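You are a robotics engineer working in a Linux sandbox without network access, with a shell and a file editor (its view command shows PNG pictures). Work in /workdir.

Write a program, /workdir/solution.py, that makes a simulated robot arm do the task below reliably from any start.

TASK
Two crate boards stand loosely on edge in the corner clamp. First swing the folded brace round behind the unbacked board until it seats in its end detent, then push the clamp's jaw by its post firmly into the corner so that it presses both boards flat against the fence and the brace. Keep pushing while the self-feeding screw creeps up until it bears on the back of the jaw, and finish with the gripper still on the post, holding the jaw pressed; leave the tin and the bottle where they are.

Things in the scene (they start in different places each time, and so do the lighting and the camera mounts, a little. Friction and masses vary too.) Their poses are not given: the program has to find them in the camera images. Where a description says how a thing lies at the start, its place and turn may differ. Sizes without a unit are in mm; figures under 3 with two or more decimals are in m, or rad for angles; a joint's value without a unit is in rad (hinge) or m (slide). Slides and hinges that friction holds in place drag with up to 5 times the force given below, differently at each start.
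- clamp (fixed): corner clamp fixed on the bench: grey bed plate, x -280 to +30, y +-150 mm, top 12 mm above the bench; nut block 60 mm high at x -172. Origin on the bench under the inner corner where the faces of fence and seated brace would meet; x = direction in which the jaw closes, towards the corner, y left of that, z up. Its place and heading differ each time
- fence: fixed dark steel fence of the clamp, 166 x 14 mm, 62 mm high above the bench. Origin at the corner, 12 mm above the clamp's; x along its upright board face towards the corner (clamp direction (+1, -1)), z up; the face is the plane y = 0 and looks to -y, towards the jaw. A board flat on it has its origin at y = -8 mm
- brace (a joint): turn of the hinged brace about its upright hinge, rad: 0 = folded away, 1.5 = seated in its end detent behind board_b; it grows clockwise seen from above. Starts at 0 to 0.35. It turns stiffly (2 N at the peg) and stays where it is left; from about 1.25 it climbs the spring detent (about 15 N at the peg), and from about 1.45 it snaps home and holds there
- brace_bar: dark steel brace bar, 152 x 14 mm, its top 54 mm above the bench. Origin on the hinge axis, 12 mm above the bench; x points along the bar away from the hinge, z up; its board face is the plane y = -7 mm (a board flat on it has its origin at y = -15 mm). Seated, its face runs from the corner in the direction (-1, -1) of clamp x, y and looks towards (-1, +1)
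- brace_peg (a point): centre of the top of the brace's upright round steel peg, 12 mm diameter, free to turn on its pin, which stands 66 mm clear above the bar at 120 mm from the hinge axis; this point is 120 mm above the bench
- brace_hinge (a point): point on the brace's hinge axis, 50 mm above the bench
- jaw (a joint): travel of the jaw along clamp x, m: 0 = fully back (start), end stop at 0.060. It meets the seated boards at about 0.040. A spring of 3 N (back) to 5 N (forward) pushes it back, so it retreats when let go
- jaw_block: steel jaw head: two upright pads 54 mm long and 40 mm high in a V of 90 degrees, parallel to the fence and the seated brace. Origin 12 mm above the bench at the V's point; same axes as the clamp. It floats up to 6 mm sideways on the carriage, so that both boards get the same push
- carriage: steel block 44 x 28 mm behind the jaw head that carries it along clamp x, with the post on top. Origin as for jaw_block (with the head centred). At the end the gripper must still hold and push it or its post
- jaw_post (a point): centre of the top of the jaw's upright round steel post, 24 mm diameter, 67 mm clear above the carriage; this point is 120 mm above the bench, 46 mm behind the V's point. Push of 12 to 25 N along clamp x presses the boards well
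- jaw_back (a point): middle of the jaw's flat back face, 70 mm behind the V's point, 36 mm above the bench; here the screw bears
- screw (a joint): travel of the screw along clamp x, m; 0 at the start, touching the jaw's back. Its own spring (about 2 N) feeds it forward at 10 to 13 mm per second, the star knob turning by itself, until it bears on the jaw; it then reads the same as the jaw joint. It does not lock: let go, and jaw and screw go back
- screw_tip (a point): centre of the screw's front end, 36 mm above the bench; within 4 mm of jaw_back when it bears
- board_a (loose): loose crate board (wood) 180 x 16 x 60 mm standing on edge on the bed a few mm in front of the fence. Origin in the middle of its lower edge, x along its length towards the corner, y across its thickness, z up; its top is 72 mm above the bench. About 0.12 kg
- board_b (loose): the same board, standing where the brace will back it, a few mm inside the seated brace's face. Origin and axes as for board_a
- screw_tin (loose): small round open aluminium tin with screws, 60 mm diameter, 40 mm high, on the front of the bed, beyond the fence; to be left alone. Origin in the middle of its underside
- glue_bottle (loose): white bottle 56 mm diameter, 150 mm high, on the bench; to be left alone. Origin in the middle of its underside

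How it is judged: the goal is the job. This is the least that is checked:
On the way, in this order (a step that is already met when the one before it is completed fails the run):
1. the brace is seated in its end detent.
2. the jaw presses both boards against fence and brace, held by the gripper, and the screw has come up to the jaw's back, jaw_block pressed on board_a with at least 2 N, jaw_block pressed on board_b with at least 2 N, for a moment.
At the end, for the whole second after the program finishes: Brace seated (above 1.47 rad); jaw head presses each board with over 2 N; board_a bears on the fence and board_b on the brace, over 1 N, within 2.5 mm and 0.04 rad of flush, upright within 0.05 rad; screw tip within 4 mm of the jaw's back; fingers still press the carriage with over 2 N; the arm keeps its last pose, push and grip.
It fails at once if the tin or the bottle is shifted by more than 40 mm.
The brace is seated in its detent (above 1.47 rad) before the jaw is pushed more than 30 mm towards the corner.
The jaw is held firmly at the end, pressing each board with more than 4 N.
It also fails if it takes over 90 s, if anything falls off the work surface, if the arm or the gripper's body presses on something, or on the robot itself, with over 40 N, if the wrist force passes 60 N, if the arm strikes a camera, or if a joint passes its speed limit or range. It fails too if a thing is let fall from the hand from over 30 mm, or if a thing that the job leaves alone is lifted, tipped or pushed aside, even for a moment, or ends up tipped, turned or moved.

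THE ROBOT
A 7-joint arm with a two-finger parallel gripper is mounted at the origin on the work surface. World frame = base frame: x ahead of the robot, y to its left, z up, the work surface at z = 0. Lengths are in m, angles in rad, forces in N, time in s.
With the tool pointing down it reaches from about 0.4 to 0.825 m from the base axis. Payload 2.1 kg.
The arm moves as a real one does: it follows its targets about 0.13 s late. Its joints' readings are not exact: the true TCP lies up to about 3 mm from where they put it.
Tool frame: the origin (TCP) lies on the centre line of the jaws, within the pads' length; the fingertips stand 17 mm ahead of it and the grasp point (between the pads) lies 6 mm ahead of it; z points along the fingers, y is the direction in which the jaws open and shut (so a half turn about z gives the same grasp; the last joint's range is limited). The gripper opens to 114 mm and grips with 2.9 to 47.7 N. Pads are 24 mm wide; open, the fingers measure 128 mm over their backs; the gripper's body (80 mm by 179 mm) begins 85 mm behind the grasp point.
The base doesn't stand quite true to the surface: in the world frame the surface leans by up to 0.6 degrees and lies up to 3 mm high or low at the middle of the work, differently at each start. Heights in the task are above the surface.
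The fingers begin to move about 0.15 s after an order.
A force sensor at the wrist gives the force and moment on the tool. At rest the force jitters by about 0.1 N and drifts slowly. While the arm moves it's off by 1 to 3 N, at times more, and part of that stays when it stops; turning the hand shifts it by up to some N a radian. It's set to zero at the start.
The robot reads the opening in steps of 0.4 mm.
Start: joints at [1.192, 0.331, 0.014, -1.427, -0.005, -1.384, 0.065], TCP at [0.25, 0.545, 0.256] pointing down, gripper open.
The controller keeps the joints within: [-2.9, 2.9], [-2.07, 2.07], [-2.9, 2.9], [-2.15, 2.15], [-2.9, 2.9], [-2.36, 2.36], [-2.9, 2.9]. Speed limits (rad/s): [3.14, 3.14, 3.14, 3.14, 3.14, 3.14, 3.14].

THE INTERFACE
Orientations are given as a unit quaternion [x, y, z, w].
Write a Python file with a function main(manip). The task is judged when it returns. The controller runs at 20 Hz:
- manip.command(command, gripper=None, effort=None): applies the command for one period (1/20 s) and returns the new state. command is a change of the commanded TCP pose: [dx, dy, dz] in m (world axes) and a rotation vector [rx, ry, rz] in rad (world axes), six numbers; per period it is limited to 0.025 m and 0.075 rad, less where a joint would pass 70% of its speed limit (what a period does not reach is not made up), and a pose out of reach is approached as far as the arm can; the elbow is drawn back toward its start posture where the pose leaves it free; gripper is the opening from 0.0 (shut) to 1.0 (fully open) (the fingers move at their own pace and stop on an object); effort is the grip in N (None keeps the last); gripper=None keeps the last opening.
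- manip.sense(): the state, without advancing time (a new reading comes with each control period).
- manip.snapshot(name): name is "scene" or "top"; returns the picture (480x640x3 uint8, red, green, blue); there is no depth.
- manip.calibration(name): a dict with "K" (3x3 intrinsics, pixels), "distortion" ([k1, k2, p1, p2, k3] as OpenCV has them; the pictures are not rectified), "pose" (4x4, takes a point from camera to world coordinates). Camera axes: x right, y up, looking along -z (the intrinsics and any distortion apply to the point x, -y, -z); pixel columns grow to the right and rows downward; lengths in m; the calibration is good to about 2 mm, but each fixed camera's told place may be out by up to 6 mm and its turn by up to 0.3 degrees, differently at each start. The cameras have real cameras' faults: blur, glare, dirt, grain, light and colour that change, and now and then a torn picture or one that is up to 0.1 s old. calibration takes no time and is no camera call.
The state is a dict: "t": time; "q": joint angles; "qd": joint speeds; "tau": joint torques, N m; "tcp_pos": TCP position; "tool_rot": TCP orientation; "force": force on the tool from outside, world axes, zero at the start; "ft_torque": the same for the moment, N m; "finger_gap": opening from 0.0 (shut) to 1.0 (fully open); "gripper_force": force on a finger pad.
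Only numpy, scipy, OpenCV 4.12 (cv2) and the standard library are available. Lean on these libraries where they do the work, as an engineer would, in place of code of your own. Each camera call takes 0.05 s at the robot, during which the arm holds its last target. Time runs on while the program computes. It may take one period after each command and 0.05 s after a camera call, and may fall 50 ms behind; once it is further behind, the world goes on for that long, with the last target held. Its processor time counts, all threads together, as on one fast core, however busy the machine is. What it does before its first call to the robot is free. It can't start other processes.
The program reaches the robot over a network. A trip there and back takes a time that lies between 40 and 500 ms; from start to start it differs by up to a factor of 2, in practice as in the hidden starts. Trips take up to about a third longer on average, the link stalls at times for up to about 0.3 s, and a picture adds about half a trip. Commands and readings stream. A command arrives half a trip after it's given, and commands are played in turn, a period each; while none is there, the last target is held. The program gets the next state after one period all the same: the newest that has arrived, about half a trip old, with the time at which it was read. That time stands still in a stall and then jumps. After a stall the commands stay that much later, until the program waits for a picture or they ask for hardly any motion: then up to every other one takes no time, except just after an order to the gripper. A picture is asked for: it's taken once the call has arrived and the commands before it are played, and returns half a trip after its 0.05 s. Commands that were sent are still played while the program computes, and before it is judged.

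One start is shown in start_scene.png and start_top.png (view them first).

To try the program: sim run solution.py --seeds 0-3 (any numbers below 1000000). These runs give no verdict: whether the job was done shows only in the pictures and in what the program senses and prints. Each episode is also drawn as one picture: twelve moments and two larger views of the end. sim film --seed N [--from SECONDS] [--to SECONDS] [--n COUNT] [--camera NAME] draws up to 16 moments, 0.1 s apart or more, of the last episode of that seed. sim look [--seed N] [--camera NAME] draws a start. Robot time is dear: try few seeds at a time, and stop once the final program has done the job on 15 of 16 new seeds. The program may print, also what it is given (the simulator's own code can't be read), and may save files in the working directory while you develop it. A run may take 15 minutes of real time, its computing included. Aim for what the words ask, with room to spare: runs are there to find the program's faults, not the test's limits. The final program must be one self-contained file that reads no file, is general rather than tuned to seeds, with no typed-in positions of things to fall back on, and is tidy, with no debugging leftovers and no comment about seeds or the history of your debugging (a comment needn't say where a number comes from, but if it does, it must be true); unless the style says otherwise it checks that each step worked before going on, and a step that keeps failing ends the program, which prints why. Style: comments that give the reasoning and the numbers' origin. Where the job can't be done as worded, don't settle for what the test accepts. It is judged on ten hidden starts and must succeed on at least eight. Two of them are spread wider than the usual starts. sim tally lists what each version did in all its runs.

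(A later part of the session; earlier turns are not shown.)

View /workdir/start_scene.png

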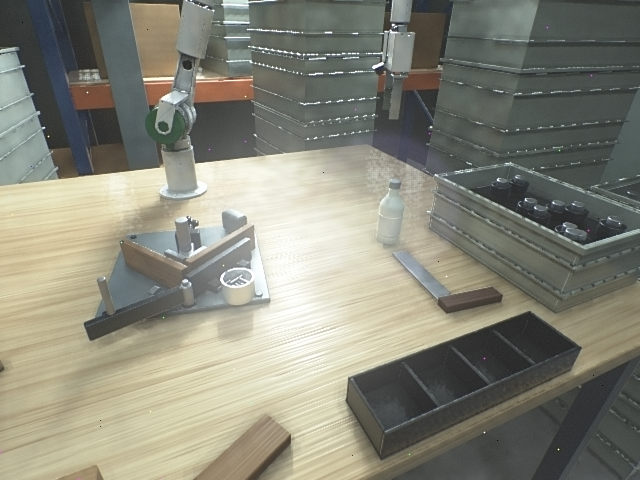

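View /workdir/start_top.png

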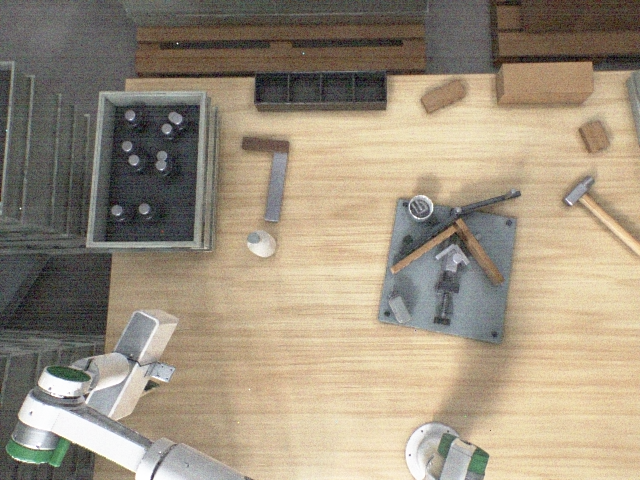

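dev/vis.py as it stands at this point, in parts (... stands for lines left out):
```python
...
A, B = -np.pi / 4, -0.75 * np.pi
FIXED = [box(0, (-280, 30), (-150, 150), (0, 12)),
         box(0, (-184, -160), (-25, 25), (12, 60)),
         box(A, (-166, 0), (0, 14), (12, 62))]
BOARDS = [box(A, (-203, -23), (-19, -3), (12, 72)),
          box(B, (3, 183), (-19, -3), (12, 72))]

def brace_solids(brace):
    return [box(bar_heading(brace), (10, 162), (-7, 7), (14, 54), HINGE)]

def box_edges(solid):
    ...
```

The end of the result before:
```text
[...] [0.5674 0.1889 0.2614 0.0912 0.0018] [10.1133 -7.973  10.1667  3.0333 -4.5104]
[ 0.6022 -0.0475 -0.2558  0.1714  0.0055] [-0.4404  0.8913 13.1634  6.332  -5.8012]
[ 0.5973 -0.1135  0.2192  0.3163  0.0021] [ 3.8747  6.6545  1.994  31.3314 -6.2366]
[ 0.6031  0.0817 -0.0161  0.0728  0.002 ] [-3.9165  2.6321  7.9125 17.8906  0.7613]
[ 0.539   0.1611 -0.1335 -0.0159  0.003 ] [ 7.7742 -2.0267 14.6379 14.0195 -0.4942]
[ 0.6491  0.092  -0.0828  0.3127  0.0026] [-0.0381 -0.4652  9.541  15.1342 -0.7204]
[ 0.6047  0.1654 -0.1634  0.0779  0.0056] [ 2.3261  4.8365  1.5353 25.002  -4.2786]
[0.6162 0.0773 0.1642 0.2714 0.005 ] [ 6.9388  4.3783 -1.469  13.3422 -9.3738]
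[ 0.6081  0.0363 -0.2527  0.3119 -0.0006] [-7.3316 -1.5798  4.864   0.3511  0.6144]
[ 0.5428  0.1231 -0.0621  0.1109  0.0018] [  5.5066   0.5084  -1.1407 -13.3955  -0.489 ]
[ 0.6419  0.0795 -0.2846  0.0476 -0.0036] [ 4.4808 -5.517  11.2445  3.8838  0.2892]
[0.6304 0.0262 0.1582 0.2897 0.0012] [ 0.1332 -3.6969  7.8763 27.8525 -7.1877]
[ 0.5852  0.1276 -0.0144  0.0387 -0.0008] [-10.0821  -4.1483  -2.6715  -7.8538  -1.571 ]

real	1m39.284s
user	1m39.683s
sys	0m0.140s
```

```bash
cd /workdir; python3 - <<'E'
s=open('dev/vis.py').read()
s=s.replace("(-166, 0), (0, 14)","(-169, -3), (0, 14)").replace("(-203, -23), (-19, -3)","(-205, -25), (-22, -6)").replace("(10, 162), (-7, 7), (14, 54)","(8, 160), (-7, 7), (24, 54)").replace("(3, 183)","(4, 184)")
open('dev/vis.py','w').write(s)
open('exp1.py','w').write(s+'''
import pickle
from scipy.spatial.transform import Rotation as R
LOG=[]
class Arm:
    def __init__(s,m):
        s.m=m; s.st=m.sense(); s.pos=np.array(s.st['tcp_pos']); s.rot=R.from_quat(s.st['tool_rot']); s.tag=''
        x=s.rot.apply([1,0,0]); s.yaw=np.arctan2(x[1],x[0])
    def step(s,pos=None,yaw=None,**k):
        pos=s.pos if pos is None else pos; yaw=s.yaw if yaw is None else yaw
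        rot=R.from_euler('xz',[np.pi,yaw])
        s.st=s.m.command([*(pos-s.pos),*(rot*s.rot.inv()).as_rotvec()],**k); s.pos,s.yaw,s.rot=pos,yaw,rot
        LOG.append((s.tag,s.pos.copy(),s.yaw,dict(s.st)))
    def wait(s,t,**k):
        for _ in range(round(t*20)): s.step(**k)
    def move(s,pos,yaw=None,v=.25,w=1.0):
        yaw=s.yaw if yaw is None else yaw; p0,y0=s.pos,s.yaw
        n=int(max(np.linalg.norm(pos-p0)/v,abs(yaw-y0)/w,.25)*np.pi/2*20)+1
        for u in (1-np.cos(np.pi*np.arange(1,n+1)/n))/2: s.step(p0+u*(pos-p0),y0+u*(yaw-y0))
def main(manip):
    try: run(manip)
    finally: pickle.dump(LOG,open('/workdir/data/log.pkl','wb'))
def run(manip):
    np.set_printoptions(precision=4,suppress=True)
    top,sc=[View([manip.snapshot(n)],manip.calibration(n)) for n in ('top','scene')]
    c=max([top.fit(c,top.model(c,boards=True)) for c in bed_candidates(top)],key=lambda a:a[1])[0]
    b=max(np.arange(-.1,.5,.01),key=lambda b:top.support(c,top.model(c,b,body=False)))
    cT,_=top.fit(c,top.model(c,b)); cS,_=sc.fit(cT,sc.model(cT,b),.022); c=(cT+cS)/2
    print(cT,cS,b)
    a=Arm(manip); Z=.105*UP; H=.17*UP
    a.tag='go'; a.step(gripper=.8); a.move(place(c,POST+[0,.015,.24]),c[2],v=.3)
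    a.tag='down'; a.move(place(c,POST+[0,.015,0]+Z),v=.15); a.wait(1)
    for off,yaw in (([0,.015,0],c[2]),([-.015,0,0],c[2]-np.pi/2)):
        a.tag='turn'; a.move(place(c,POST+off+Z),yaw); a.wait(.8)
        a.tag='pinch'; a.wait(2,gripper=0,effort=5)
        g=a.st['finger_gap']*.114; u=place((0,0,c[2]),np.array(off))/.015
        err=(a.st['tcp_pos']-place(c,POST))@u-(g/2-POST_RADIUS)
        print('gap',g,'err',err,a.st['force']); c[:2]+=err*u[:2]
        a.tag='open'; a.wait(.8,gripper=.8,effort=40)
    print(c)
    def peg(b,off=0): return place(c,HINGE+PEG_ARM*heading(bar_heading(b))+off*heading(bar_heading(b)-np.pi/2))
    a.tag='topeg'; a.move(a.pos-Z+H,v=.15); a.step(gripper=.4); a.move(peg(b)+H,c[2]+bar_heading(b)); a.wait(.5); a.move(peg(b)+Z,v=.1); a.wait(.6)
    a.tag='cage'; a.wait(1,gripper=.020/.114,effort=47); f0=a.st['force']
    a.tag='swing'
    while b<1.62:
        b+=.05*(.3 if b<1.15 else .08)
        a.step(peg(b,.004)+Z,c[2]+bar_heading(b))
        if np.linalg.norm(a.st['force']-f0)>30: break
    print('end',b); a.wait(.5)
    a.tag='back'; a.move(peg(1.5)+Z,c[2]+bar_heading(1.5),v=.03); a.wait(1)
    a.tag='topost'; a.wait(.6,gripper=.4); a.move(a.pos-Z+H,v=.15); a.step(gripper=.5); a.move(place(c,POST+H),c[2]-np.pi/2); a.wait(.5); a.move(place(c,POST+Z),v=.1); a.wait(.8)
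    f0=a.st['force']; a.tag='grip'; a.wait(1.2,gripper=0,effort=40)
    a.tag='push'; x=0; u=heading(c[2])
    while x<.06 and -(a.st['force']-f0)@u<16:
        x+=.05*(.015 if x<.03 else .004); a.step(place(c,POST+Z+[x,0,0]))
    a.tag='hold'; a.wait(4)
    LOG.append(c)
''')
E
sim run exp1.py --seeds 0
cat > dev/pl.py <<'E'
import pickle,sys,numpy as np
sys.path.insert(0,'dev')
from vis import *
np.set_printoptions(precision=1,suppress=True,linewidth=200,sign=' ')
L=pickle.load(open(sys.argv[1],'rb')); c=L.pop(); n=int(sys.argv[2])
for i,(tag,p,yaw,st) in enumerate(L):
    if i%n or (len(sys.argv)>3 and tag not in sys.argv[3:]): continue
    q=unplace(c,st['tcp_pos']); d=q-HINGE; b=SEATED-.75*np.pi-np.arctan2(d[1],d[0])
    loc=lambda v: place((0,0,-yaw),v)
    print(f"{i} {tag:6} {st['t']:.2f}",q*1000,'err',loc(st['tcp_pos']-p)*1000,'F',loc(st['force']),f"Mz {st['ft_torque'][2]:.3f} gap {st['finger_gap']*114:.1f} gf {st['gripper_force']:.1f} b {b:.3f}")
E
python3 dev/pl.py data/log.pkl 4
```

```text
seed 0: ran (51.77 s, 0.45 s of it while the program computed)
  peaks (forces smoothed over 0.04 s; joint_speed as a share of its limit): {'wrist_N': 34.75, 'joint_speed': 0.3}
  printed:
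    [ 0.656   0.0533 -0.2773] [ 0.6499  0.0521 -0.2907] 0.2799999999999998
    gap 0.024354271622335742 err 0.0032969866842469477 [-1.6467 -6.759   1.2359]
    gap 0.04033676237449357 err -0.003088868431265733 [10.1473 -3.3045 -8.5527]
    [ 0.6569  0.055  -0.284 ]
    end 1.6209999999999998
seed 0 drawn, picture: /workdir/pics/film_15_0.png
1 run
0 go     1.12 [-530.9  358.4  255.3] err [-0. -0.  0.] F [ 0.  0. -0.] Mz -0.001 gap 114.2 gf 0.0 b -3.420
4 go     1.32 [-530.9  358.4  255.3] err [ 3.3  5.7  0.2] F [-0.1 -0.1 -0.1] Mz 0.001 gap 114.2 gf 0.0 b -3.420
8 go     1.51 [-529.7  357.5  256.2] err [ 11.4  21.7   1.6] F [ 0.3 -0.1 -0.4] Mz 0.005 gap 109.6 gf 0.0 b -3.420
12 go     1.72 [-521.7  351.9  256.6] err [ 18.6  42.3   2.9] F [ 1.5  0.6 -0.2] Mz 0.003 gap 91.7 gf 0.0 b -3.421
16 go     1.90 [-505.7  338.4  255.2] err [ 19.6  64.    2.7] F [ 0.3 -0.5 -0. ] Mz 0.003 gap 91.3 gf 0.0 b -3.425
20 go     2.12 [-476.9  314.9  254. ] err [ 13.2  78.8   2.9] F [-0.7  0.4  1.3] Mz 0.000 gap 91.3 gf 0.0 b -3.432
24 go     2.32 [-443.   286.9  252.7] err [  1.7  91.9   3.2] F [ 0.8  2.   2.3] Mz 0.001 gap 91.3 gf 0.0 b -3.442
28 go     2.52 [-403.1  253.9  251.2] err [-13.6  98.5   3.3] F [-1.7  0.3 -0.2] Mz -0.007 gap 91.3 gf 0.0 b -3.456
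32 go     2.73 [-359.5  218.   249.6] err [-29.7  98.2   3.4] F [ 2.3  0.4 -2.4] Mz -0.006 gap 91.3 gf 0.0 b -3.476
36 go     2.92 [-313.7  180.   247.9] err [-43.   90.5   3.4] F [ 3.  -1.4 -0.4] Mz -0.012 gap 91.3 gf 0.0 b -3.503
40 go     3.11 [-272.5  144.2  247.3] err [-54.5  80.8   4.2] F [ 2.9  1.  -0.2] Mz -0.013 gap 91.3 gf 0.0 b -3.540
44 go     3.33 [-226.8  104.3  244.4] err [-53.9  60.3   2.5] F [ 3.6 -2.8 -0.7] Mz -0.012 gap 91.3 gf 0.0 b -3.600
48 go     3.52 [-187.8   72.1  243. ] err [-47.2  43.7   2.1] F [ 2.7 -0.8 -1.3] Mz -0.015 gap 91.3 gf 0.0 b -3.669
52 go     3.72 [-156.2   45.2  241.9] err [-35.9  28.    1.7] F [ 1.3 -2.  -0.1] Mz -0.018 gap 91.3 gf 0.0 b -3.757
56 go     3.92 [-130.4   23.4  241.2] err [-18.4  11.5   1.2] F [ 1.3 -1.1 -0.7] Mz -0.019 gap 91.3 gf 0.0 b -3.860
60 down   4.12 [-114.6   12.6  240.7] err [-2.9  0.9  4.3] F [ 2.5 -2.6 -0.4] Mz -0.028 gap 91.3 gf 0.0 b -3.927
64 down   4.32 [-109.4   10.   240.1] err [ 2.3 -1.7 18.6] F [ 1.9 -1.3 -0.2] Mz -0.023 gap 91.3 gf 0.0 b -3.945
68 down   4.51 [-107.6   11.7  236.2] err [  4.1   0.   38.7] F [ 2.1 -1.4 -0.1] Mz -0.020 gap 91.3 gf 0.0 b -3.930
72 down   4.72 [-108.7   11.9  217.7] err [  3.    0.2  48.9] F [ 2.1 -1.4  0.2] Mz -0.024 gap 91.3 gf 0.0 b -3.929
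76 down   4.92 [-108.7   10.6  191.8] err [ 3.  -1.1 50.9] F [ 2.2 -1.   0.8] Mz -0.022 gap 91.3 gf 0.0 b -3.939
80 down   5.12 [-108.6   10.1  162.9] err [ 3.1 -1.6 44.1] F [ 0.1 -2.2 -1. ] Mz -0.020 gap 91.3 gf 0.0 b -3.944
84 down   5.33 [-108.6    9.9  136. ] err [ 3.1 -1.8 29.4] F [ 1.6 -1.4 -1.3] Mz -0.018 gap 91.3 gf 0.0 b -3.945
88 down   5.53 [-108.8   10.1  115.9] err [ 2.9 -1.6 10.9] F [ 1.8 -1.8  0.7] Mz -0.018 gap 91.3 gf 0.0 b -3.944
92 down   5.72 [-108.8   10.1  106.6] err [ 2.8 -1.6  1.6] F [ 2.4 -1.9  0. ] Mz -0.028 gap 91.3 gf 0.0 b -3.943
96 down   5.92 [-108.7   10.1  104.7] err [ 3.  -1.6 -0.3] F [ 2.3 -1.4  0.2] Mz -0.024 gap 91.3 gf 0.0 b -3.944
100 down   6.11 [-109.     9.9  103.5] err [ 2.7 -1.8 -1.5] F [ 1.8 -1.2 -0.2] Mz -0.023 gap 91.3 gf 0.0 b -3.945
104 down   6.33 [-108.8   10.   104.5] err [ 2.9 -1.7 -0.5] F [ 1.8 -1.5  0.2] Mz -0.015 gap 91.3 gf 0.0 b -3.945
108 turn   6.53 [-108.7   10.1  105.1] err [ 3.  -1.6  0.1] F [ 1.8 -1.5 -0.2] Mz -0.022 gap 91.3 gf 0.0 b -3.944
112 turn   6.72 [-108.7   10.1  105.2] err [ 3.  -1.6  0.2] F [ 2.  -1.2  0. ] Mz -0.016 gap 91.3 gf 0.0 b -3.944
116 turn   6.92 [-108.7   10.1  105.3] err [ 3.  -1.6  0.3] F [ 1.8 -1.3 -0.1] Mz -0.019 gap 91.3 gf 0.0 b -3.944
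120 turn   7.12 [-108.7   10.1  105.3] err [ 3.  -1.6  0.3] F [ 1.8 -1.2 -0.1] Mz -0.019 gap 91.3 gf 0.0 b -3.944
124 turn   7.31 [-108.7   10.1  105.3] err [ 3.  -1.6  0.3] F [ 1.9 -1.2 -0.2] Mz -0.018 gap 91.3 gf 0.0 b -3.944
128 turn   7.53 [-108.7   10.1  105.3] err [ 3.  -1.6  0.3] F [ 1.9 -1.2 -0.2] Mz -0.016 gap 91.3 gf 0.0 b -3.944
132 pinch  7.72 [-108.7   10.1  105.2] err [ 3.  -1.6  0.2] F [ 1.8 -1.3 -0.1] Mz -0.025 gap 91.3 gf 0.0 b -3.944
136 pinch  7.91 [-108.7   10.1  105.3] err [ 3.  -1.6  0.3] F [ 1.9 -1.2 -0.2] Mz -0.016 gap 91.3 gf 0.0 b -3.944
140 pinch  8.11 [-108.7   10.1  105.3] err [ 3.  -1.6  0.3] F [ 2.  -1.1 -0.2] Mz -0.018 gap 83.7 gf 0.0 b -3.944
144 pinch  8.32 [-108.7   10.1  105.3] err [ 3.  -1.6  0.3] F [ 1.9 -1.3 -0.1] Mz -0.020 gap 55.2 gf 0.0 b -3.944
148 pinch  8.51 [-109.     3.1  105.3] err [ 2.7 -8.6  0.3] F [-1.  -2.5  1.4] Mz -0.030 gap 30.4 gf 1.4 b 2.282
152 pinch  8.71 [-108.1    0.2  105.3] err [  3.5 -11.6   0.3] F [ 0.2 -7.3  1.3] Mz -0.062 gap 24.4 gf 5.0 b 2.258
156 pinch  8.93 [-108.     0.2  105.4] err [  3.7 -11.5   0.4] F [ 0.2 -7.1  1.2] Mz -0.051 gap 24.4 gf 5.0 b 2.258
160 pinch  9.12 [-108.     0.2  105.4] err [  3.7 -11.5   0.4] F [ 0.2 -7.   1.2] Mz -0.056 gap 24.4 gf 5.0 b 2.258
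164 pinch  9.32 [-108.     0.2  105.4] err [  3.7 -11.6   0.4] F [ 0.2 -7.   1.1] Mz -0.062 gap 24.4 gf 5.0 b 2.258
168 pinch  9.53 [-108.     0.2  105.4] err [  3.7 -11.5   0.4] F [ 0.3 -7.   1. ] Mz -0.054 gap 24.4 gf 5.0 b 2.258
172 open   9.72 [-108.     0.2  105.4] err [  3.7 -11.5   0.4] F [ 0.2 -7.1  1. ] Mz -0.057 gap 24.4 gf 5.0 b 2.258
176 open   9.91 [-108.     0.1  105.4] err [  3.7 -11.6   0.4] F [-0.  -7.5  1.1] Mz -0.080 gap 23.6 gf 39.9 b 2.258
180 open   10.11 [-107.9    3.   105.3] err [ 3.8 -8.7  0.3] F [ 1.1 -3.8  1.2] Mz -0.043 gap 30.1 gf 1.0 b 2.281
184 open   10.32 [-109.1   14.7  104.6] err [ 2.6  3.  -0.4] F [ 2.1 -0.9 -0.3] Mz -0.021 gap 58.6 gf 0.0 b -3.906
188 turn   10.52 [-109.4   13.5  104.8] err [ 2.3  1.9 -0.2] F [ 2.  -1.2 -0.1] Mz -0.018 gap 84.5 gf 0.0 b -3.917
192 turn   10.72 [-109.1   11.5  105. ] err [ 3.1  0.4  0. ] F [ 2.2 -1.4  0.2] Mz -0.016 gap 90.9 gf 0.0 b -3.933
196 turn   10.92 [-108.9   10.7  105.2] err [ 4.2  0.7  0.2] F [ 2.5 -0.9 -0.2] Mz -0.018 gap 91.3 gf 0.0 b -3.939
200 turn   11.12 [-108.9    9.6  105.5] err [ 5.2  1.5  0.5] F [ 2.  -1.5 -0. ] Mz -0.016 gap 91.3 gf 0.0 b -3.948
204 turn   11.32 [-109.7    8.7  106. ] err [ 5.5  3.1  1. ] F [ 2.5 -1.5 -0. ] Mz -0.020 gap 91.3 gf 0.0 b -3.955
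208 turn   11.53 [-111.     7.8  106.8] err [ 5.   4.7  1.8] F [ 2.7 -0.8 -1.1] Mz -0.024 gap 91.3 gf 0.0 b -3.964
212 turn   11.72 [-112.4    6.7  107.9] err [ 4.   6.2  2.9] F [ 3.9 -0.2  1. ] Mz -0.028 gap 91.3 gf 0.0 b -3.973
216 turn   11.90 [-113.5    5.8  108.8] err [ 2.6  7.8  3.8] F [ 3.9  0.8 -0.3] Mz -0.032 gap 91.3 gf 0.0 b -3.980
220 turn   12.12 [-115.2    4.4  109. ] err [ 1.2  8.1  4. ] F [ 3.7  0.9  0.2] Mz -0.031 gap 91.3 gf 0.0 b -3.991
224 turn   12.32 [-117.1    3.   109. ] err [ 0.2  7.7  4. ] F [ 2.7  0.6 -0. ] Mz -0.029 gap 91.3 gf 0.0 b 2.281
228 turn   12.53 [-118.8    1.7  109. ] err [-0.3  7.   4. ] F [ 2.2  0.2 -0.1] Mz -0.034 gap 91.3 gf 0.0 b 2.272
232 turn   12.71 [-120.1    0.7  108.8] err [-0.4  6.3  3.8] F [ 4.3  0.8  0.3] Mz -0.032 gap 91.3 gf 0.0 b 2.265
236 turn   12.93 [-121.4   -0.3  108.1] err [ 0.3  5.3  3.1] F [ 4.1  1.1 -0.3] Mz -0.030 gap 91.3 gf 0.0 b 2.258
240 turn   13.09 [-122.2   -0.8  107.3] err [ 0.8  4.5  2.3] F [ 3.1  1.  -0.1] Mz -0.032 gap 91.3 gf 0.0 b 2.254
244 turn   13.32 [-123.5   -1.5  105.3] err [ 1.5  3.2  0.3] F [ 4.   0.7 -0.1] Mz -0.031 gap 91.3 gf 0.0 b 2.249
248 turn   13.53 [-123.7   -1.5  105.2] err [ 1.5  3.   0.2] F [ 3.7  0.3  0.1] Mz -0.035 gap 91.3 gf 0.0 b 2.249
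252 turn   13.72 [-123.7   -1.6  105.2] err [ 1.6  3.   0.2] F [ 3.9  0.1 -0. ] Mz -0.035 gap 91.3 gf 0.0 b 2.248
256 pinch  13.93 [-123.7   -1.6  105.3] err [ 1.6  3.   0.3] F [ 3.8  0.4  0.1] Mz -0.033 gap 91.3 gf 0.0 b 2.248
260 pinch  14.12 [-123.7   -1.6  105.3] err [ 1.6  3.   0.3] F [ 3.8  0.5  0.1] Mz -0.029 gap 91.3 gf 0.0 b 2.248
264 pinch  14.31 [-123.7   -1.6  105.3] err [ 1.6  3.   0.3] F [ 3.7  0.4  0. ] Mz -0.035 gap 72.3 gf 0.0 b 2.248
268 pinch  14.53 [-118.1   -1.8  105.3] err [ 1.8  8.6  0.3] F [-0.3 11.4 -8. ] Mz -0.032 gap 43.0 gf 5.1 b 2.245
272 pinch  14.71 [-117.    -1.9  105.2] err [ 1.9  9.7  0.2] F [ 0.4 10.6 -8.5] Mz 0.015 gap 41.1 gf 5.1 b 2.244
276 pinch  14.93 [-116.8   -1.9  105.2] err [ 1.9  9.9  0.2] F [ 0.5 10.7 -8.7] Mz 0.017 gap 40.3 gf 5.0 b 2.244
280 pinch  15.10 [-116.8   -1.9  105.2] err [ 1.9  9.9  0.2] F [ 0.2 10.6 -8.5] Mz 0.015 gap 40.3 gf 5.0 b 2.244
284 pinch  15.32 [-116.8   -1.9  105.2] err [ 1.9  9.8  0.2] F [ 0.4 10.5 -8.6] Mz 0.016 gap 40.7 gf 5.0 b 2.244
288 pinch  15.53 [-116.8   -1.9  105.3] err [ 1.9  9.9  0.3] F [ 0.5 10.5 -8.6] Mz 0.020 gap 40.3 gf 5.0 b 2.244
292 pinch  15.72 [-116.8   -1.9  105.2] err [ 1.9  9.9  0.2] F [ 0.3 10.7 -8.6] Mz 0.021 gap 40.3 gf 5.0 b 2.244
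296 open   15.93 [-116.8   -1.9  105.2] err [ 1.9  9.9  0.2] F [ 0.3 10.6 -8.7] Mz 0.020 gap 40.3 gf 5.0 b 2.244
300 open   16.12 [-109.    -1.9  105.3] err [  1.9  17.7   0.3] F [ -2.8  26.8 -23.3] Mz 0.044 gap 23.6 gf 40.3 b 2.241
304 open   16.32 [-119.    -1.8  105.4] err [ 1.8  7.7  0.4] F [ 2.5  5.6 -1.9] Mz -0.021 gap 45.3 gf 2.4 b 2.246
308 open   16.52 [-125.5   -1.8  105.2] err [ 1.8  1.2  0.2] F [ 3.2  0.5  0.1] Mz -0.034 gap 71.9 gf 0.0 b 2.247
312 topeg  16.73 [-123.6   -1.3  105.3] err [  1.3   3.  -11.9] F [ 3.3  0.3 -0.3] Mz -0.030 gap 90.6 gf 0.0 b 2.250
316 topeg  16.92 [-123.4   -1.3  105.7] err [  1.3   3.3 -39. ] F [ 3.7  0.6 -0.6] Mz -0.032 gap 91.3 gf 0.0 b 2.250
320 topeg  17.12 [-126.9   -3.4  118.8] err [  3.4  -0.2 -48. ] F [ 3.1 -0.2  1.6] Mz -0.036 gap 91.3 gf 0.0 b 2.236
324 topeg  17.32 [-123.2   -1.4  146. ] err [  1.    2.9 -24. ] F [ 3.6 -0.1 -0.1] Mz -0.038 gap 91.3 gf 0.0 b 2.250
328 topeg  17.52 [-123.2   -1.4  167.1] err [ -7.1 -10.9  -2.9] F [ 2.6  0.2 -1. ] Mz -0.033 gap 91.3 gf 0.0 b 2.250
332 topeg  17.73 [-122.5   -2.6  170.9] err [-26.1 -38.    0.9] F [ 3.4 -0.9 -0.5] Mz -0.027 gap 84.9 gf 0.0 b 2.241
336 topeg  17.91 [-109.5  -10.4  172.1] err [-48.6 -59.2   2.1] F [ 2.2 -0.4 -0.5] Mz -0.036 gap 60.9 gf 0.0 b 2.173
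340 topeg  18.12 [-76.7 -28.3 172.1] err [-61.9 -61.7   2.1] F [ 3.7 -1.2 -0.8] Mz -0.028 gap 46.0 gf 0.0 b 1.946
344 topeg  18.29 [-43.6 -46.7 172.2] err [-69.2 -58.5   2.2] F [ 4.2  0.3  0.7] Mz -0.029 gap 45.7 gf 0.0 b 1.563
348 topeg  18.52 [  4.3 -72.7 172.2] err [-49.3 -37.3   2.2] F [ 3.3 -1.9 -0.8] Mz -0.027 gap 45.7 gf 0.0 b 0.833
352 topeg  18.71 [ 39.5 -92.7 172.1] err [-21.7 -16.8   2.1] F [ 2.9  0.4  0.4] Mz -0.030 gap 45.7 gf 0.0 b 0.450
356 topeg  18.93 [  62.8 -107.1  171.8] err [ 1.1 -1.8  1.8] F [ 3.9  0.5 -0. ] Mz -0.030 gap 45.7 gf 0.0 b 0.295
360 topeg  19.10 [  66.9 -107.9  171. ] err [ 3.6  1.6  1. ] F [ 3.6 -0.2  0. ] Mz -0.026 gap 45.7 gf 0.0 b 0.267
364 topeg  19.30 [  66.7 -105.6  170.6] err [ 1.4  2.4  3.8] F [ 3.4 -0.9 -0.1] Mz -0.028 gap 45.7 gf 0.0 b 0.260
368 topeg  19.52 [  66.8 -105.5  170.5] err [  1.4   2.6  16.8] F [ 3.6 -0.2  0.2] Mz -0.031 gap 45.7 gf 0.0 b 0.259
372 topeg  19.72 [  68.8 -106.3  168.2] err [  2.9   4.   33.1] F [ 3.6 -0.8  0.4] Mz -0.034 gap 45.7 gf 0.0 b 0.248
376 topeg  19.91 [  67.9 -106.8  154.4] err [  3.    2.9  37.1] F [ 4.  -0.7  0.2] Mz -0.028 gap 45.7 gf 0.0 b 0.256
380 topeg  20.12 [  67.1 -107.   133.6] err [  2.8   2.2  27.2] F [ 4.4 -0.1  0.2] Mz -0.033 gap 45.7 gf 0.0 b 0.262
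384 topeg  20.32 [  66.9 -107.   117. ] err [  2.8   2.   12. ] F [ 3.3  0.4 -0.3] Mz -0.036 gap 45.7 gf 0.0 b 0.264
388 topeg  20.49 [  66.8 -106.9  107.7] err [ 2.7  1.9  2.7] F [ 3.4 -0.8 -0.4] Mz -0.036 gap 45.7 gf 0.0 b 0.264
392 topeg  20.71 [  67.  -106.9  105.5] err [ 2.7  2.1  0.5] F [ 3.3  0.  -0.3] Mz -0.034 gap 45.7 gf 0.0 b 0.263
396 cage   20.93 [  67.  -106.9  105.3] err [ 2.7  2.1  0.3] F [ 3.4 -0.3 -0.2] Mz -0.035 gap 45.7 gf 0.0 b 0.263
400 cage   21.12 [  66.9 -107.   105.2] err [ 2.7  2.   0.2] F [ 3.2 -0.2 -0.1] Mz -0.035 gap 45.7 gf 0.0 b 0.264
404 cage   21.32 [  66.9 -107.   105. ] err [ 2.7  2.   0. ] F [ 3.4 -0.1 -0. ] Mz -0.029 gap 36.2 gf 0.0 b 0.264
408 cage   21.52 [  66.8 -107.   104.9] err [ 2.7  2.  -0.1] F [ 3.1 -0.2  0. ] Mz -0.026 gap 20.5 gf 0.0 b 0.264
412 cage   21.73 [  66.8 -107.   104.9] err [ 2.7  2.  -0.1] F [ 3.3 -0.1  0.1] Mz -0.032 gap 20.2 gf 0.0 b 0.264
416 swing  21.93 [  66.8 -107.   104.8] err [ 2.6  9.6 -0.2] F [ 3.2 -0.   0.1] Mz -0.025 gap 20.2 gf 0.0 b 0.264
420 swing  22.11 [  66.8 -107.   104.7] err [ 2.  17.  -0.3] F [ 3.4  0.3  0.4] Mz -0.027 gap 20.2 gf 0.0 b 0.264
424 swing  22.15 [  66.2 -107.1  104. ] err [ 1.  23.6 -1. ] F [ 3.3  1.5 -0.6] Mz -0.024 gap 20.2 gf 0.0 b 0.269
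428 swing  22.51 [  58.4 -108.9  103.1] err [-0.4 22.8 -1.9] F [ 2.4  8.1 -5.6] Mz -0.051 gap 20.2 gf 3.9 b 0.334
432 swing  22.73 [  53.4 -110.5  103.1] err [-1.  24.7 -1.9] F [ 2.7  8.4 -5.8] Mz -0.044 gap 20.2 gf 4.2 b 0.378
436 swing  22.92 [  46.8 -112.7  103.2] err [-1.  25.1 -1.8] F [ 1.9  8.6 -5.9] Mz -0.041 gap 20.2 gf 4.2 b 0.435
440 swing  23.12 [  39.5 -114.9  103.2] err [-0.6 24.8 -1.8] F [ 1.8  8.6 -6.3] Mz -0.049 gap 20.2 gf 4.2 b 0.497
444 swing  23.32 [  32.7 -116.6  103.2] err [-0.2 25.2 -1.8] F [ 2.   9.2 -7.5] Mz -0.044 gap 20.2 gf 4.2 b 0.555
448 swing  23.50 [  26.3 -118.2  103.2] err [ 0.4 26.  -1.8] F [ 0.8  8.4 -8. ] Mz -0.057 gap 20.2 gf 4.1 b 0.609
452 swing  23.72 [  18.7 -120.6  103.2] err [ 2.2 26.  -1.8] F [ 2.1  8.7 -6.9] Mz -0.071 gap 20.2 gf 4.1 b 0.672
456 swing  23.91 [  12.  -121.7  103.2] err [ 3.1 26.9 -1.8] F [ 1.9  9.9 -8.2] Mz -0.073 gap 20.2 gf 4.1 b 0.726
460 swing  24.06 [   7.  -122.9  103.4] err [ 3.9 29.7 -1.6] F [ 1.5  8.9 -9. ] Mz -0.087 gap 20.2 gf 4.1 b 0.765
464 swing  24.29 [  -1.3 -123.1  103.4] err [ 4.9 29.2 -1.6] F [ 1.9 10.1 -8.3] Mz -0.089 gap 20.2 gf 4.1 b 0.831
468 swing  24.52 [  -8.4 -122.4  103.5] err [ 5.2 29.9 -1.5] F [ 2.9  9.9 -7.4] Mz -0.085 gap 20.2 gf 4.1 b 0.886
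472 swing  24.72 [ -14.5 -121.5  103.5] err [ 5.1 31.4 -1.5] F [ 3.1  9.1 -8.5] Mz -0.098 gap 20.2 gf 4.1 b 0.934
476 swing  24.90 [ -20.8 -120.1  103.5] err [ 5.9 28.5 -1.5] F [ 2.   9.4 -8.5] Mz -0.092 gap 20.2 gf 4.1 b 0.985
480 swing  25.12 [ -28.1 -118.6  103.6] err [ 7.5 23.4 -1.4] F [ 2.6  9.7 -9.1] Mz -0.095 gap 20.2 gf 4.1 b 1.042
484 swing  25.32 [ -35.2 -120.7  104.4] err [12.4 20.2 -0.6] F [ 7.4  7.5 -3.4] Mz -0.107 gap 20.2 gf 3.0 b 1.088
488 swing  25.50 [ -41.8 -119.4  104.8] err [14.2 15.8 -0.2] F [ 6.9  4.  -2.4] Mz -0.101 gap 20.2 gf 2.2 b 1.137
492 swing  25.73 [ -45.9 -116.8  104.8] err [13.8 13.2 -0.2] F [ 10.7   1.4   0.4] Mz -0.126 gap 20.2 gf 3.4 b 1.172
496 swing  25.92 [ -48.5 -111.9  104.7] err [10.7 10.6 -0.3] F [ 7.6 -0.5 -0.1] Mz -0.038 gap 20.2 gf 1.8 b 1.207
500 swing  26.12 [-46.9 -95.8 105.2] err [-3.8  5.5  0.2] F [ 2.8  1.9  0.2] Mz -0.030 gap 20.2 gf 0.0 b 1.260
504 swing  26.32 [-48.3 -97.6 105.5] err [-1.6  7.2  0.5] F [ 3.5  1.6 -0.2] Mz -0.027 gap 20.2 gf 0.0 b 1.262
508 swing  26.49 [-49.3 -98.4 105.4] err [-0.4  8.6  0.4] F [ 3.1  1.7  0.4] Mz -0.023 gap 20.2 gf 0.0 b 1.266
512 swing  26.70 [-50.9 -97.5 105.3] err [-0.3  8.8  0.3] F [ 3.2  1.3 -0.3] Mz -0.030 gap 20.2 gf 0.0 b 1.281
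516 swing  26.92 [-52.5 -96.5 105.3] err [-0.3  8.7  0.3] F [ 3.1  1.5 -0.3] Mz -0.021 gap 20.2 gf 0.0 b 1.298
520 swing  26.92 [-52.5 -96.5 105.3] err [-0.4 10.6  0.3] F [ 3.1  1.5 -0.3] Mz -0.021 gap 20.2 gf 0.0 b 1.298
524 swing  27.32 [-55.7 -94.2 105.3] err [-0.5  8.6  0.3] F [ 2.5  1.7 -0.4] Mz -0.024 gap 20.2 gf 0.0 b 1.330
528 swing  27.52 [-57.2 -93.  105.3] err [-0.5  8.6  0.3] F [ 2.7  1.8  0.1] Mz -0.030 gap 20.2 gf 0.0 b 1.347
532 swing  27.72 [-58.7 -91.9 105.3] err [-0.6  8.7  0.3] F [ 3.   1.5 -0.4] Mz -0.023 gap 20.2 gf 0.0 b 1.362
536 swing  27.91 [-60.1 -90.7 105.3] err [-0.6  8.7  0.3] F [ 3.   2.5 -0.1] Mz -0.022 gap 20.2 gf 0.0 b 1.377
540 swing  28.10 [-61.5 -89.5 105.3] err [-0.7  8.8  0.3] F [ 2.8  2.1  0.1] Mz -0.023 gap 20.2 gf 0.0 b 1.393
544 swing  28.32 [-63.1 -88.1 105.3] err [-0.7  8.6  0.3] F [ 3.   1.7  0.2] Mz -0.019 gap 20.2 gf 0.0 b 1.411
548 swing  28.42 [-63.8 -87.5 105.3] err [-0.8  9.6  0.3] F [ 3.5  1.7  0.4] Mz -0.026 gap 20.2 gf 0.0 b 1.418
552 swing  28.72 [-65.9 -85.5 105.3] err [-0.8  8.6  0.3] F [ 2.5  1.6 -0.1] Mz -0.021 gap 20.2 gf 0.0 b 1.442
556 swing  28.93 [-67.3 -84.3 105.3] err [-0.8  8.7  0.3] F [ 2.9  2.1  0.1] Mz -0.021 gap 20.2 gf 0.0 b 1.457
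560 swing  29.12 [-68.5 -83.  105.3] err [-0.9  8.8  0.3] F [ 2.5  2.3  0.2] Mz -0.023 gap 20.2 gf 0.0 b 1.472
564 swing  29.31 [-69.8 -81.7 105.3] err [-1.   8.8  0.3] F [ 3.6  1.9  0.3] Mz -0.025 gap 20.2 gf 0.0 b 1.488
568 swing  29.52 [-71.3 -79.9 105.2] err [-1.3  8.4  0.2] F [ 3.   1.  -0.6] Mz -0.022 gap 20.2 gf 0.0 b 1.508
572 swing  29.70 [-72.5 -78.2 105.2] err [-1.5  8.3  0.2] F [ 2.5  2.3 -0.8] Mz -0.023 gap 20.2 gf 0.0 b 1.525
576 swing  29.93 [-73.9 -76.9 105.2] err [-1.4  8.3  0.2] F [ 2.5  1.8 -0.6] Mz -0.021 gap 20.2 gf 0.0 b 1.541
580 swing  30.12 [-75.1 -75.8 105.3] err [-1.3  8.5  0.3] F [ 3.1  1.9  0.5] Mz -0.027 gap 20.2 gf 0.0 b 1.555
584 swing  30.15 [-75.2 -75.6 105.3] err [-1.3 10.2  0.3] F [ 3.2  2.   0.3] Mz -0.022 gap 20.2 gf 0.0 b 1.557
588 swing  30.52 [-77.6 -73.  105.3] err [-1.2  8.1  0.3] F [ 2.9  2.4  0.1] Mz -0.024 gap 20.2 gf 0.0 b 1.586
592 swing  30.73 [-78.8 -71.5 105.3] err [-1.1  6.2  0.3] F [ 3.3  1.5 -0. ] Mz -0.021 gap 20.2 gf 0.0 b 1.603
596 swing  30.93 [-80.1 -70.  105.2] err [-1.1  4.2  0.2] F [ 3.   2.3  0.2] Mz -0.023 gap 20.2 gf 0.0 b 1.619
600 back   31.10 [-80.7 -69.  105.3] err [-1.2  2.1  0.3] F [ 3.   2.   0.2] Mz -0.023 gap 20.2 gf 0.0 b 1.629
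604 back   31.31 [-80.6 -69.  105.3] err [-1.1 -1.9  0.3] F [ 2.6  2.  -0.1] Mz -0.026 gap 20.2 gf 0.0 b 1.628
608 back   31.52 [-80.1 -70.6 105.3] err [-0.6 -5.9  0.3] F [ 3.5  1.4  0.7] Mz -0.022 gap 20.2 gf 0.0 b 1.615
612 back   31.70 [-78.1 -73.8 105.8] err [-0.3 -7.3  0.8] F [ 2.9  1.3  0.1] Mz -0.023 gap 20.2 gf 0.0 b 1.584
616 back   31.82 [-75.4 -75.9 106. ] err [-1.  -6.6  1. ] F [ 2.2  1.6  0.2] Mz -0.027 gap 20.2 gf 0.0 b 1.556
620 back   32.12 [-70.4 -81.5 105.4] err [-0.7  0.8  0.4] F [ 3.1  1.5  0. ] Mz -0.024 gap 20.2 gf 0.0 b 1.493
624 back   32.33 [-69.3 -82.  105.3] err [-1.1  2.   0.3] F [ 3.3  1.9 -0.5] Mz -0.024 gap 20.2 gf 0.0 b 1.483
628 back   32.52 [-68.6 -82.6 105.2] err [-1.1  2.9  0.2] F [ 3.   1.6 -0.2] Mz -0.024 gap 20.2 gf 0.0 b 1.475
632 back   32.70 [-68.5 -82.8 105.2] err [-1.1  3.1  0.2] F [ 3.   1.8 -0. ] Mz -0.024 gap 20.2 gf 0.0 b 1.474
636 back   32.92 [-68.3 -82.9 105.1] err [-1.2  3.3  0.1] F [ 3.4  1.7  0.1] Mz -0.023 gap 20.2 gf 0.0 b 1.472
640 topost 33.12 [-68.2 -82.9 105. ] err [-1.2  3.4  0. ] F [ 3.1  1.5  0.2] Mz -0.027 gap 20.2 gf 0.0 b 1.471
644 topost 33.33 [-68.1 -82.8 105. ] err [-1.3  3.4 -0. ] F [ 3.   1.7  0.1] Mz -0.027 gap 20.2 gf 0.0 b 1.471
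648 topost 33.52 [-68.  -82.8 104.9] err [-1.4  3.5 -0.1] F [ 3.1  1.5  0.1] Mz -0.025 gap 20.5 gf 0.0 b 1.471
652 topost 33.73 [-67.8 -82.7 105.2] err [-1.6  3.5 -6.8] F [ 3.2  1.4  0.1] Mz -0.021 gap 42.2 gf 0.0 b 1.470
656 topost 33.92 [-68.2 -82.8 105.4] err [ -1.3   3.3 -32.1] F [ 3.   1.7  0.4] Mz -0.023 gap 45.7 gf 0.0 b 1.472
660 topost 34.12 [-68.5 -82.9 106.5] err [ -1.    3.2 -56.4] F [ 2.9  1.8 -0.1] Mz -0.029 gap 45.7 gf 0.0 b 1.473
664 topost 34.33 [-70.6 -83.8 123.1] err [  1.1   2.3 -46.9] F [ 2.6  2.2 -1.7] Mz -0.023 gap 45.7 gf 0.0 b 1.481
668 topost 34.49 [-68.9 -83.2 147.1] err [  1.8   8.2 -22.9] F [ 2.9  2.   0.1] Mz -0.019 gap 45.7 gf 0.0 b 1.474
672 topost 34.71 [-68.3 -83.  167.9] err [10.2 21.3 -2.1] F [ 3.7  1.4  0.4] Mz -0.026 gap 45.7 gf 0.0 b 1.472
676 topost 34.92 [-69.  -81.7 170.3] err [ 27.1  33.8   0.3] F [ 3.2  0.4 -0.4] Mz -0.023 gap 54.4 gf 0.0 b 1.483
680 topost 35.12 [-70.7 -73.8 172.1] err [ 43.1  37.8   2.1] F [ 4.3  1.7  0.4] Mz -0.021 gap 57.1 gf 0.0 b 1.542
684 topost 35.32 [-78.1 -57.7 172.1] err [ 47.7  30.6   2.1] F [ 4.5 -0.4  1.4] Mz -0.030 gap 57.1 gf 0.0 b 1.696
688 topost 35.50 [-86.5 -39.1 172.2] err [ 38.8  22.1   2.2] F [ 4.7 -0.5  1.2] Mz -0.024 gap 57.1 gf 0.0 b 1.882
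692 topost 35.73 [-96.5 -16.6 172.2] err [ 16.6  12.1   2.2] F [ 2.9 -0.  -0.4] Mz -0.030 gap 57.1 gf 0.0 b 2.105
696 topost 35.92 [-101.8   -4.8  172.2] err [ 4.8  6.8  2.2] F [ 3.5 -0.1  0.6] Mz -0.029 gap 57.1 gf 0.0 b 2.213
700 topost 36.12 [-104.6   -0.8  171.4] err [ 0.8  4.   1.7] F [ 3.6  0.4  0. ] Mz -0.029 gap 57.1 gf 0.0 b 2.249
704 topost 36.32 [-105.3   -1.2  171.3] err [  1.2   3.3  10. ] F [ 3.6  0.8 -0.1] Mz -0.032 gap 57.1 gf 0.0 b 2.245
708 topost 36.52 [-105.8   -1.7  171.4] err [  1.7   2.8  26.6] F [ 3.6  0.9 -0.3] Mz -0.030 gap 57.1 gf 0.0 b 2.242
712 topost 36.73 [-105.    -1.2  167.7] err [  1.2   3.6  42. ] F [ 3.7  0.7 -0.2] Mz -0.032 gap 57.1 gf 0.0 b 2.245
716 topost 36.92 [-105.4   -1.4  153.8] err [  1.4   3.2  43.2] F [ 2.7  0.7 -0.4] Mz -0.029 gap 57.1 gf 0.0 b 2.244
720 topost 37.12 [-105.6   -1.6  135.9] err [  1.6   3.   30.9] F [ 4.2  0.5 -0. ] Mz -0.025 gap 57.1 gf 0.0 b 2.243
724 topost 37.31 [-105.7   -1.6  118.8] err [  1.6   2.9  13.8] F [ 4.3  1.2 -0.1] Mz -0.039 gap 57.1 gf 0.0 b 2.242
728 topost 37.52 [-105.7   -1.7  107.2] err [ 1.7  2.9  2.2] F [ 4.3  0.5 -0.6] Mz -0.030 gap 57.1 gf 0.0 b 2.242
732 topost 37.73 [-105.6   -1.6  105.4] err [ 1.6  3.   0.4] F [ 3.9  0.6  0.1] Mz -0.031 gap 57.1 gf 0.0 b 2.242
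736 topost 37.92 [-105.9   -1.8  105.1] err [ 1.8  2.7  0.1] F [ 3.9  0.6  0.1] Mz -0.033 gap 57.1 gf 0.0 b 2.241
740 grip   38.12 [-106.2   -2.   104.8] err [ 2.   2.4 -0.2] F [ 4.   0.5  0.3] Mz -0.033 gap 57.1 gf 0.0 b 2.240
744 grip   38.31 [-106.5   -2.1  104.5] err [ 2.1  2.1 -0.5] F [ 3.7  0.8 -0.1] Mz -0.031 gap 57.1 gf 0.0 b 2.239
748 grip   38.51 [-106.6   -2.1  104.5] err [ 2.1  2.  -0.5] F [ 3.9  0.7  0.1] Mz -0.029 gap 54.0 gf 0.0 b 2.239
752 grip   38.71 [-105.9   -1.8  105. ] err [ 1.8  2.7  0. ] F [ 3.4  0.7 -0.1] Mz -0.031 gap 28.9 gf 0.0 b 2.241
756 grip   38.92 [-107.1   -1.9  104.9] err [ 1.9  1.5 -0.1] F [ 4.  -1.4  1.4] Mz -0.033 gap 23.6 gf 39.9 b 2.241
760 grip   39.12 [-106.4   -1.9  105. ] err [ 1.9  2.2 -0. ] F [ 3.6 -1.9  0.9] Mz -0.029 gap 23.6 gf 39.9 b 2.240
764 push   39.29 [-106.1   -1.9  104.9] err [ 1.9 -0.5 -0.1] F [ 3.9 -1.5  0.4] Mz -0.034 gap 23.6 gf 39.9 b 2.240
768 push   39.52 [-105.9   -1.9  105. ] err [ 1.9 -3.3 -0. ] F [ 3.9 -1.3 -0.1] Mz -0.026 gap 23.6 gf 39.9 b 2.240
772 push   39.72 [-104.9   -1.9  105. ] err [ 1.9 -5.3 -0. ] F [ 4.7 -2.6  0.9] Mz -0.042 gap 23.6 gf 39.9 b 2.240
776 push   39.90 [-102.4   -1.9  105. ] err [ 1.9 -5.8 -0. ] F [ 5.3 -3.   1.1] Mz -0.094 gap 23.6 gf 39.9 b 2.239
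780 push   40.12 [-98.6  -1.9 105. ] err [ 1.9 -5.  -0. ] F [ 5.5 -3.8  0.2] Mz -0.091 gap 23.6 gf 39.9 b 2.237
784 push   40.32 [-95.6  -1.9 105. ] err [ 1.9 -5.  -0. ] F [ 5.3 -3.8 -0.1] Mz -0.096 gap 23.6 gf 39.9 b 2.236
788 push   40.52 [-92.4  -1.9 104.9] err [ 1.9 -4.8 -0.1] F [ 5.6 -3.6  0.1] Mz -0.095 gap 23.6 gf 39.9 b 2.234
792 push   40.73 [-89.4  -1.9 104.9] err [ 1.9 -4.8 -0.1] F [ 5.9 -3.8 -0.6] Mz -0.103 gap 23.6 gf 39.9 b 2.233
796 push   40.92 [-86.3  -1.9 104.9] err [ 1.9 -4.7 -0.1] F [ 5.7 -4.2 -1.3] Mz -0.108 gap 23.6 gf 39.9 b 2.231
800 push   41.12 [-83.5  -1.9 105. ] err [ 1.9 -4.9 -0. ] F [ 5.5 -4.4 -1.6] Mz -0.095 gap 23.6 gf 39.9 b 2.230
804 push   41.32 [-80.5  -1.9 105. ] err [ 1.9 -2.7 -0. ] F [ 5.5 -3.7 -2.2] Mz -0.095 gap 23.6 gf 39.9 b 2.228
808 push   41.52 [-77.4  -1.9 105. ] err [ 1.9 -0.4 -0. ] F [ 6.  -4.3 -2.3] Mz -0.097 gap 23.6 gf 39.9 b 2.225
812 push   41.72 [-75.5  -2.  104.9] err [ 2.   0.7 -0.1] F [ 5.7 -4.1 -2.5] Mz -0.101 gap 23.6 gf 39.9 b 2.224
816 push   41.91 [-74.9  -2.  104.9] err [ 2.   0.5 -0.1] F [ 5.9 -4.6 -2. ] Mz -0.101 gap 23.6 gf 39.9 b 2.223
820 push   42.12 [-74.1  -2.  104.9] err [ 2.   0.5 -0.1] F [ 6.  -4.4 -2.3] Mz -0.110 gap 23.6 gf 39.9 b 2.223
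824 push   42.33 [-73.3  -2.  104.9] err [ 2.   0.5 -0.1] F [ 6.2 -4.3 -2. ] Mz -0.101 gap 23.6 gf 39.9 b 2.222
828 push   42.51 [-72.2  -2.  104.9] err [ 2.   0.8 -0.1] F [ 6.1 -3.6 -2.8] Mz -0.096 gap 23.6 gf 39.9 b 2.221
832 push   42.72 [-71.3  -2.  104.9] err [ 2.   0.9 -0.1] F [ 5.9 -3.5 -3.3] Mz -0.105 gap 23.6 gf 39.9 b 2.221
836 push   42.92 [-70.6  -2.  105. ] err [ 2.   0.8 -0. ] F [ 6.2 -3.7 -3.9] Mz -0.105 gap 23.6 gf 39.9 b 2.220
840 push   43.12 [-69.9  -2.  105. ] err [ 2.   0.7 -0. ] F [ 6.  -4.  -4.1] Mz -0.113 gap 23.6 gf 39.9 b 2.220
844 push   43.33 [-69.2  -2.  104.9] err [ 2.   0.6 -0.1] F [ 6.2 -4.  -4. ] Mz -0.106 gap 23.6 gf 39.9 b 2.219
848 push   43.52 [-68.4  -2.  105. ] err [ 2.   0.6 -0. ] F [ 6.1 -4.3 -3.9] Mz -0.101 gap 23.6 gf 39.9 b 2.219
852 push   43.71 [-67.7  -2.  105. ] err [ 2.   0.5 -0. ] F [ 6.1 -4.2 -4. ] Mz -0.100 gap 23.6 gf 39.9 b 2.218
856 push   43.88 [-67.1  -2.  105. ] err [ 2.   0.3 -0. ] F [ 6.2 -4.1 -4. ] Mz -0.100 gap 23.6 gf 39.9 b 2.217
860 push   44.11 [-66.2  -2.  104.9] err [ 2.   0.4 -0.1] F [ 6.3 -4.3 -4. ] Mz -0.094 gap 23.6 gf 39.9 b 2.216
864 push   44.30 [-65.5  -2.  105. ] err [ 2.   0.3 -0. ] F [ 6.  -4.7 -4.1] Mz -0.092 gap 23.6 gf 39.9 b 2.216
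868 push   44.52 [-64.9  -2.  105. ] err [ 2.   0.1 -0. ] F [ 5.6 -5.  -3.8] Mz -0.085 gap 23.6 gf 39.9 b 2.215
872 push   44.71 [-64.8  -2.  104.9] err [ 2.  -0.6 -0.1] F [ 6.5 -6.2 -3. ] Mz -0.100 gap 23.6 gf 39.9 b 2.215
876 push   44.92 [-64.7  -2.  105. ] err [ 2.  -1.3 -0. ] F [ 6.7 -7.3 -2.2] Mz -0.110 gap 23.6 gf 39.9 b 2.215
880 push   45.12 [-64.5  -2.  104.9] err [ 2.  -1.9 -0.1] F [ 7.4 -8.1 -1.6] Mz -0.117 gap 23.6 gf 39.9 b 2.215
884 push   45.31 [-64.5  -1.9 104.9] err [ 1.9 -2.7 -0.1] F [ 7.5 -9.3 -1.1] Mz -0.125 gap 23.6 gf 40.0 b 2.216
888 push   45.52 [-64.4  -2.  104.9] err [ 2.  -3.4 -0.1] F [  7.6 -10.7  -0.2] Mz -0.121 gap 23.6 gf 40.0 b 2.215
892 push   45.69 [-64.3  -2.  104.9] err [ 2.  -4.1 -0.1] F [  7.8 -12.1   0.6] Mz -0.116 gap 23.6 gf 40.0 b 2.215
896 push   45.92 [-64.3  -2.  104.9] err [ 2.  -4.9 -0.1] F [  7.8 -13.5   1.6] Mz -0.111 gap 23.6 gf 40.1 b 2.215
900 push   46.12 [-64.2  -2.  104.9] err [ 2.  -5.6 -0.1] F [  8.2 -14.8   2.5] Mz -0.116 gap 23.6 gf 40.1 b 2.215
904 hold   46.32 [-64.1  -2.  104.9] err [ 2.  -5.9 -0.1] F [  8.4 -15.9   3. ] Mz -0.113 gap 23.6 gf 40.2 b 2.215
908 hold   46.52 [-64.1  -2.  104.9] err [ 2.  -5.9 -0.1] F [  8.4 -17.4   3.8] Mz -0.109 gap 23.6 gf 40.2 b 2.215
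912 hold   46.72 [-64.1  -2.  104.9] err [ 2.  -5.9 -0.1] F [  8.8 -18.5   4.7] Mz -0.099 gap 23.6 gf 40.3 b 2.215
916 hold   46.92 [-64.   -2.  104.9] err [ 2.  -5.8 -0.1] F [  8.8 -18.5   4.7] Mz -0.097 gap 23.6 gf 40.3 b 2.215
920 hold   47.12 [-64.   -1.9 104.9] err [ 1.9 -5.8 -0.1] F [  8.9 -18.3   4.7] Mz -0.095 gap 23.6 gf 40.3 b 2.215
924 hold   47.33 [-64.   -2.  104.9] err [ 2.  -5.8 -0.1] F [  8.7 -18.5   4.8] Mz -0.103 gap 23.6 gf 40.3 b 2.215
928 hold   47.52 [-64.   -2.  104.9] err [ 2.  -5.8 -0.1] F [  8.7 -18.4   4.7] Mz -0.096 gap 23.6 gf 40.3 b 2.215
932 hold   47.71 [-64.   -2.  104.9] err [ 2.  -5.8 -0.1] F [  8.8 -18.6   5. ] Mz -0.105 gap 23.6 gf 40.3 b 2.215
936 hold   47.92 [-64.   -2.  104.9] err [ 2.  -5.8 -0.1] F [  8.9 -18.5   4.9] Mz -0.103 gap 23.6 gf 40.3 b 2.215
940 hold   48.12 [-64.   -2.  104.9] err [ 2.  -5.8 -0.1] F [  8.9 -18.5   5.1] Mz -0.098 gap 23.6 gf 40.3 b 2.215
944 hold   48.32 [-64.   -2.  104.9] err [ 2.  -5.8 -0.1] F [  9.  -18.6   5. ] Mz -0.100 gap 23.6 gf 40.3 b 2.215
948 hold   48.52 [-64.   -1.9 104.9] err [ 1.9 -5.8 -0.1] F [  8.9 -18.5   5.1] Mz -0.096 gap 23.6 gf 40.3 b 2.215
952 hold   48.73 [-64.   -2.  104.9] err [ 2.  -5.8 -0.1] F [  8.8 -18.4   5.3] Mz -0.093 gap 23.6 gf 40.3 b 2.215
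956 hold   48.92 [-64.   -2.  104.9] err [ 2.  -5.8 -0.1] F [  8.9 -18.5   5.1] Mz -0.099 gap 23.6 gf 40.3 b 2.215
960 hold   49.12 [-64.   -2.  104.9] err [ 2.  -5.8 -0.1] F [  8.9 -18.4   5.4] Mz -0.100 gap 23.6 gf 40.3 b 2.215
964 hold   49.33 [-64.1  -2.  104.9] err [ 2.  -5.9 -0.1] F [  8.8 -18.6   5.4] Mz -0.098 gap 23.6 gf 40.3 b 2.215
968 hold   49.52 [-64.   -2.  104.9] err [ 2.  -5.8 -0.1] F [  8.9 -18.5   5.5] Mz -0.094 gap 23.6 gf 40.3 b 2.215
972 hold   49.73 [-64.   -2.  104.9] err [ 2.  -5.8 -0.1] F [  8.9 -18.5   5.4] Mz -0.092 gap 23.6 gf 40.3 b 2.215
976 hold   49.92 [-64.   -2.  104.9] err [ 2.  -5.8 -0.1] F [  8.9 -18.5   5.3] Mz -0.096 gap 23.6 gf 40.3 b 2.215
980 hold   50.12 [-64.   -2.  104.9] err [ 2.  -5.8 -0.1] F [  9.  -18.6   5.4] Mz -0.096 gap 23.6 gf 40.3 b 2.215
```

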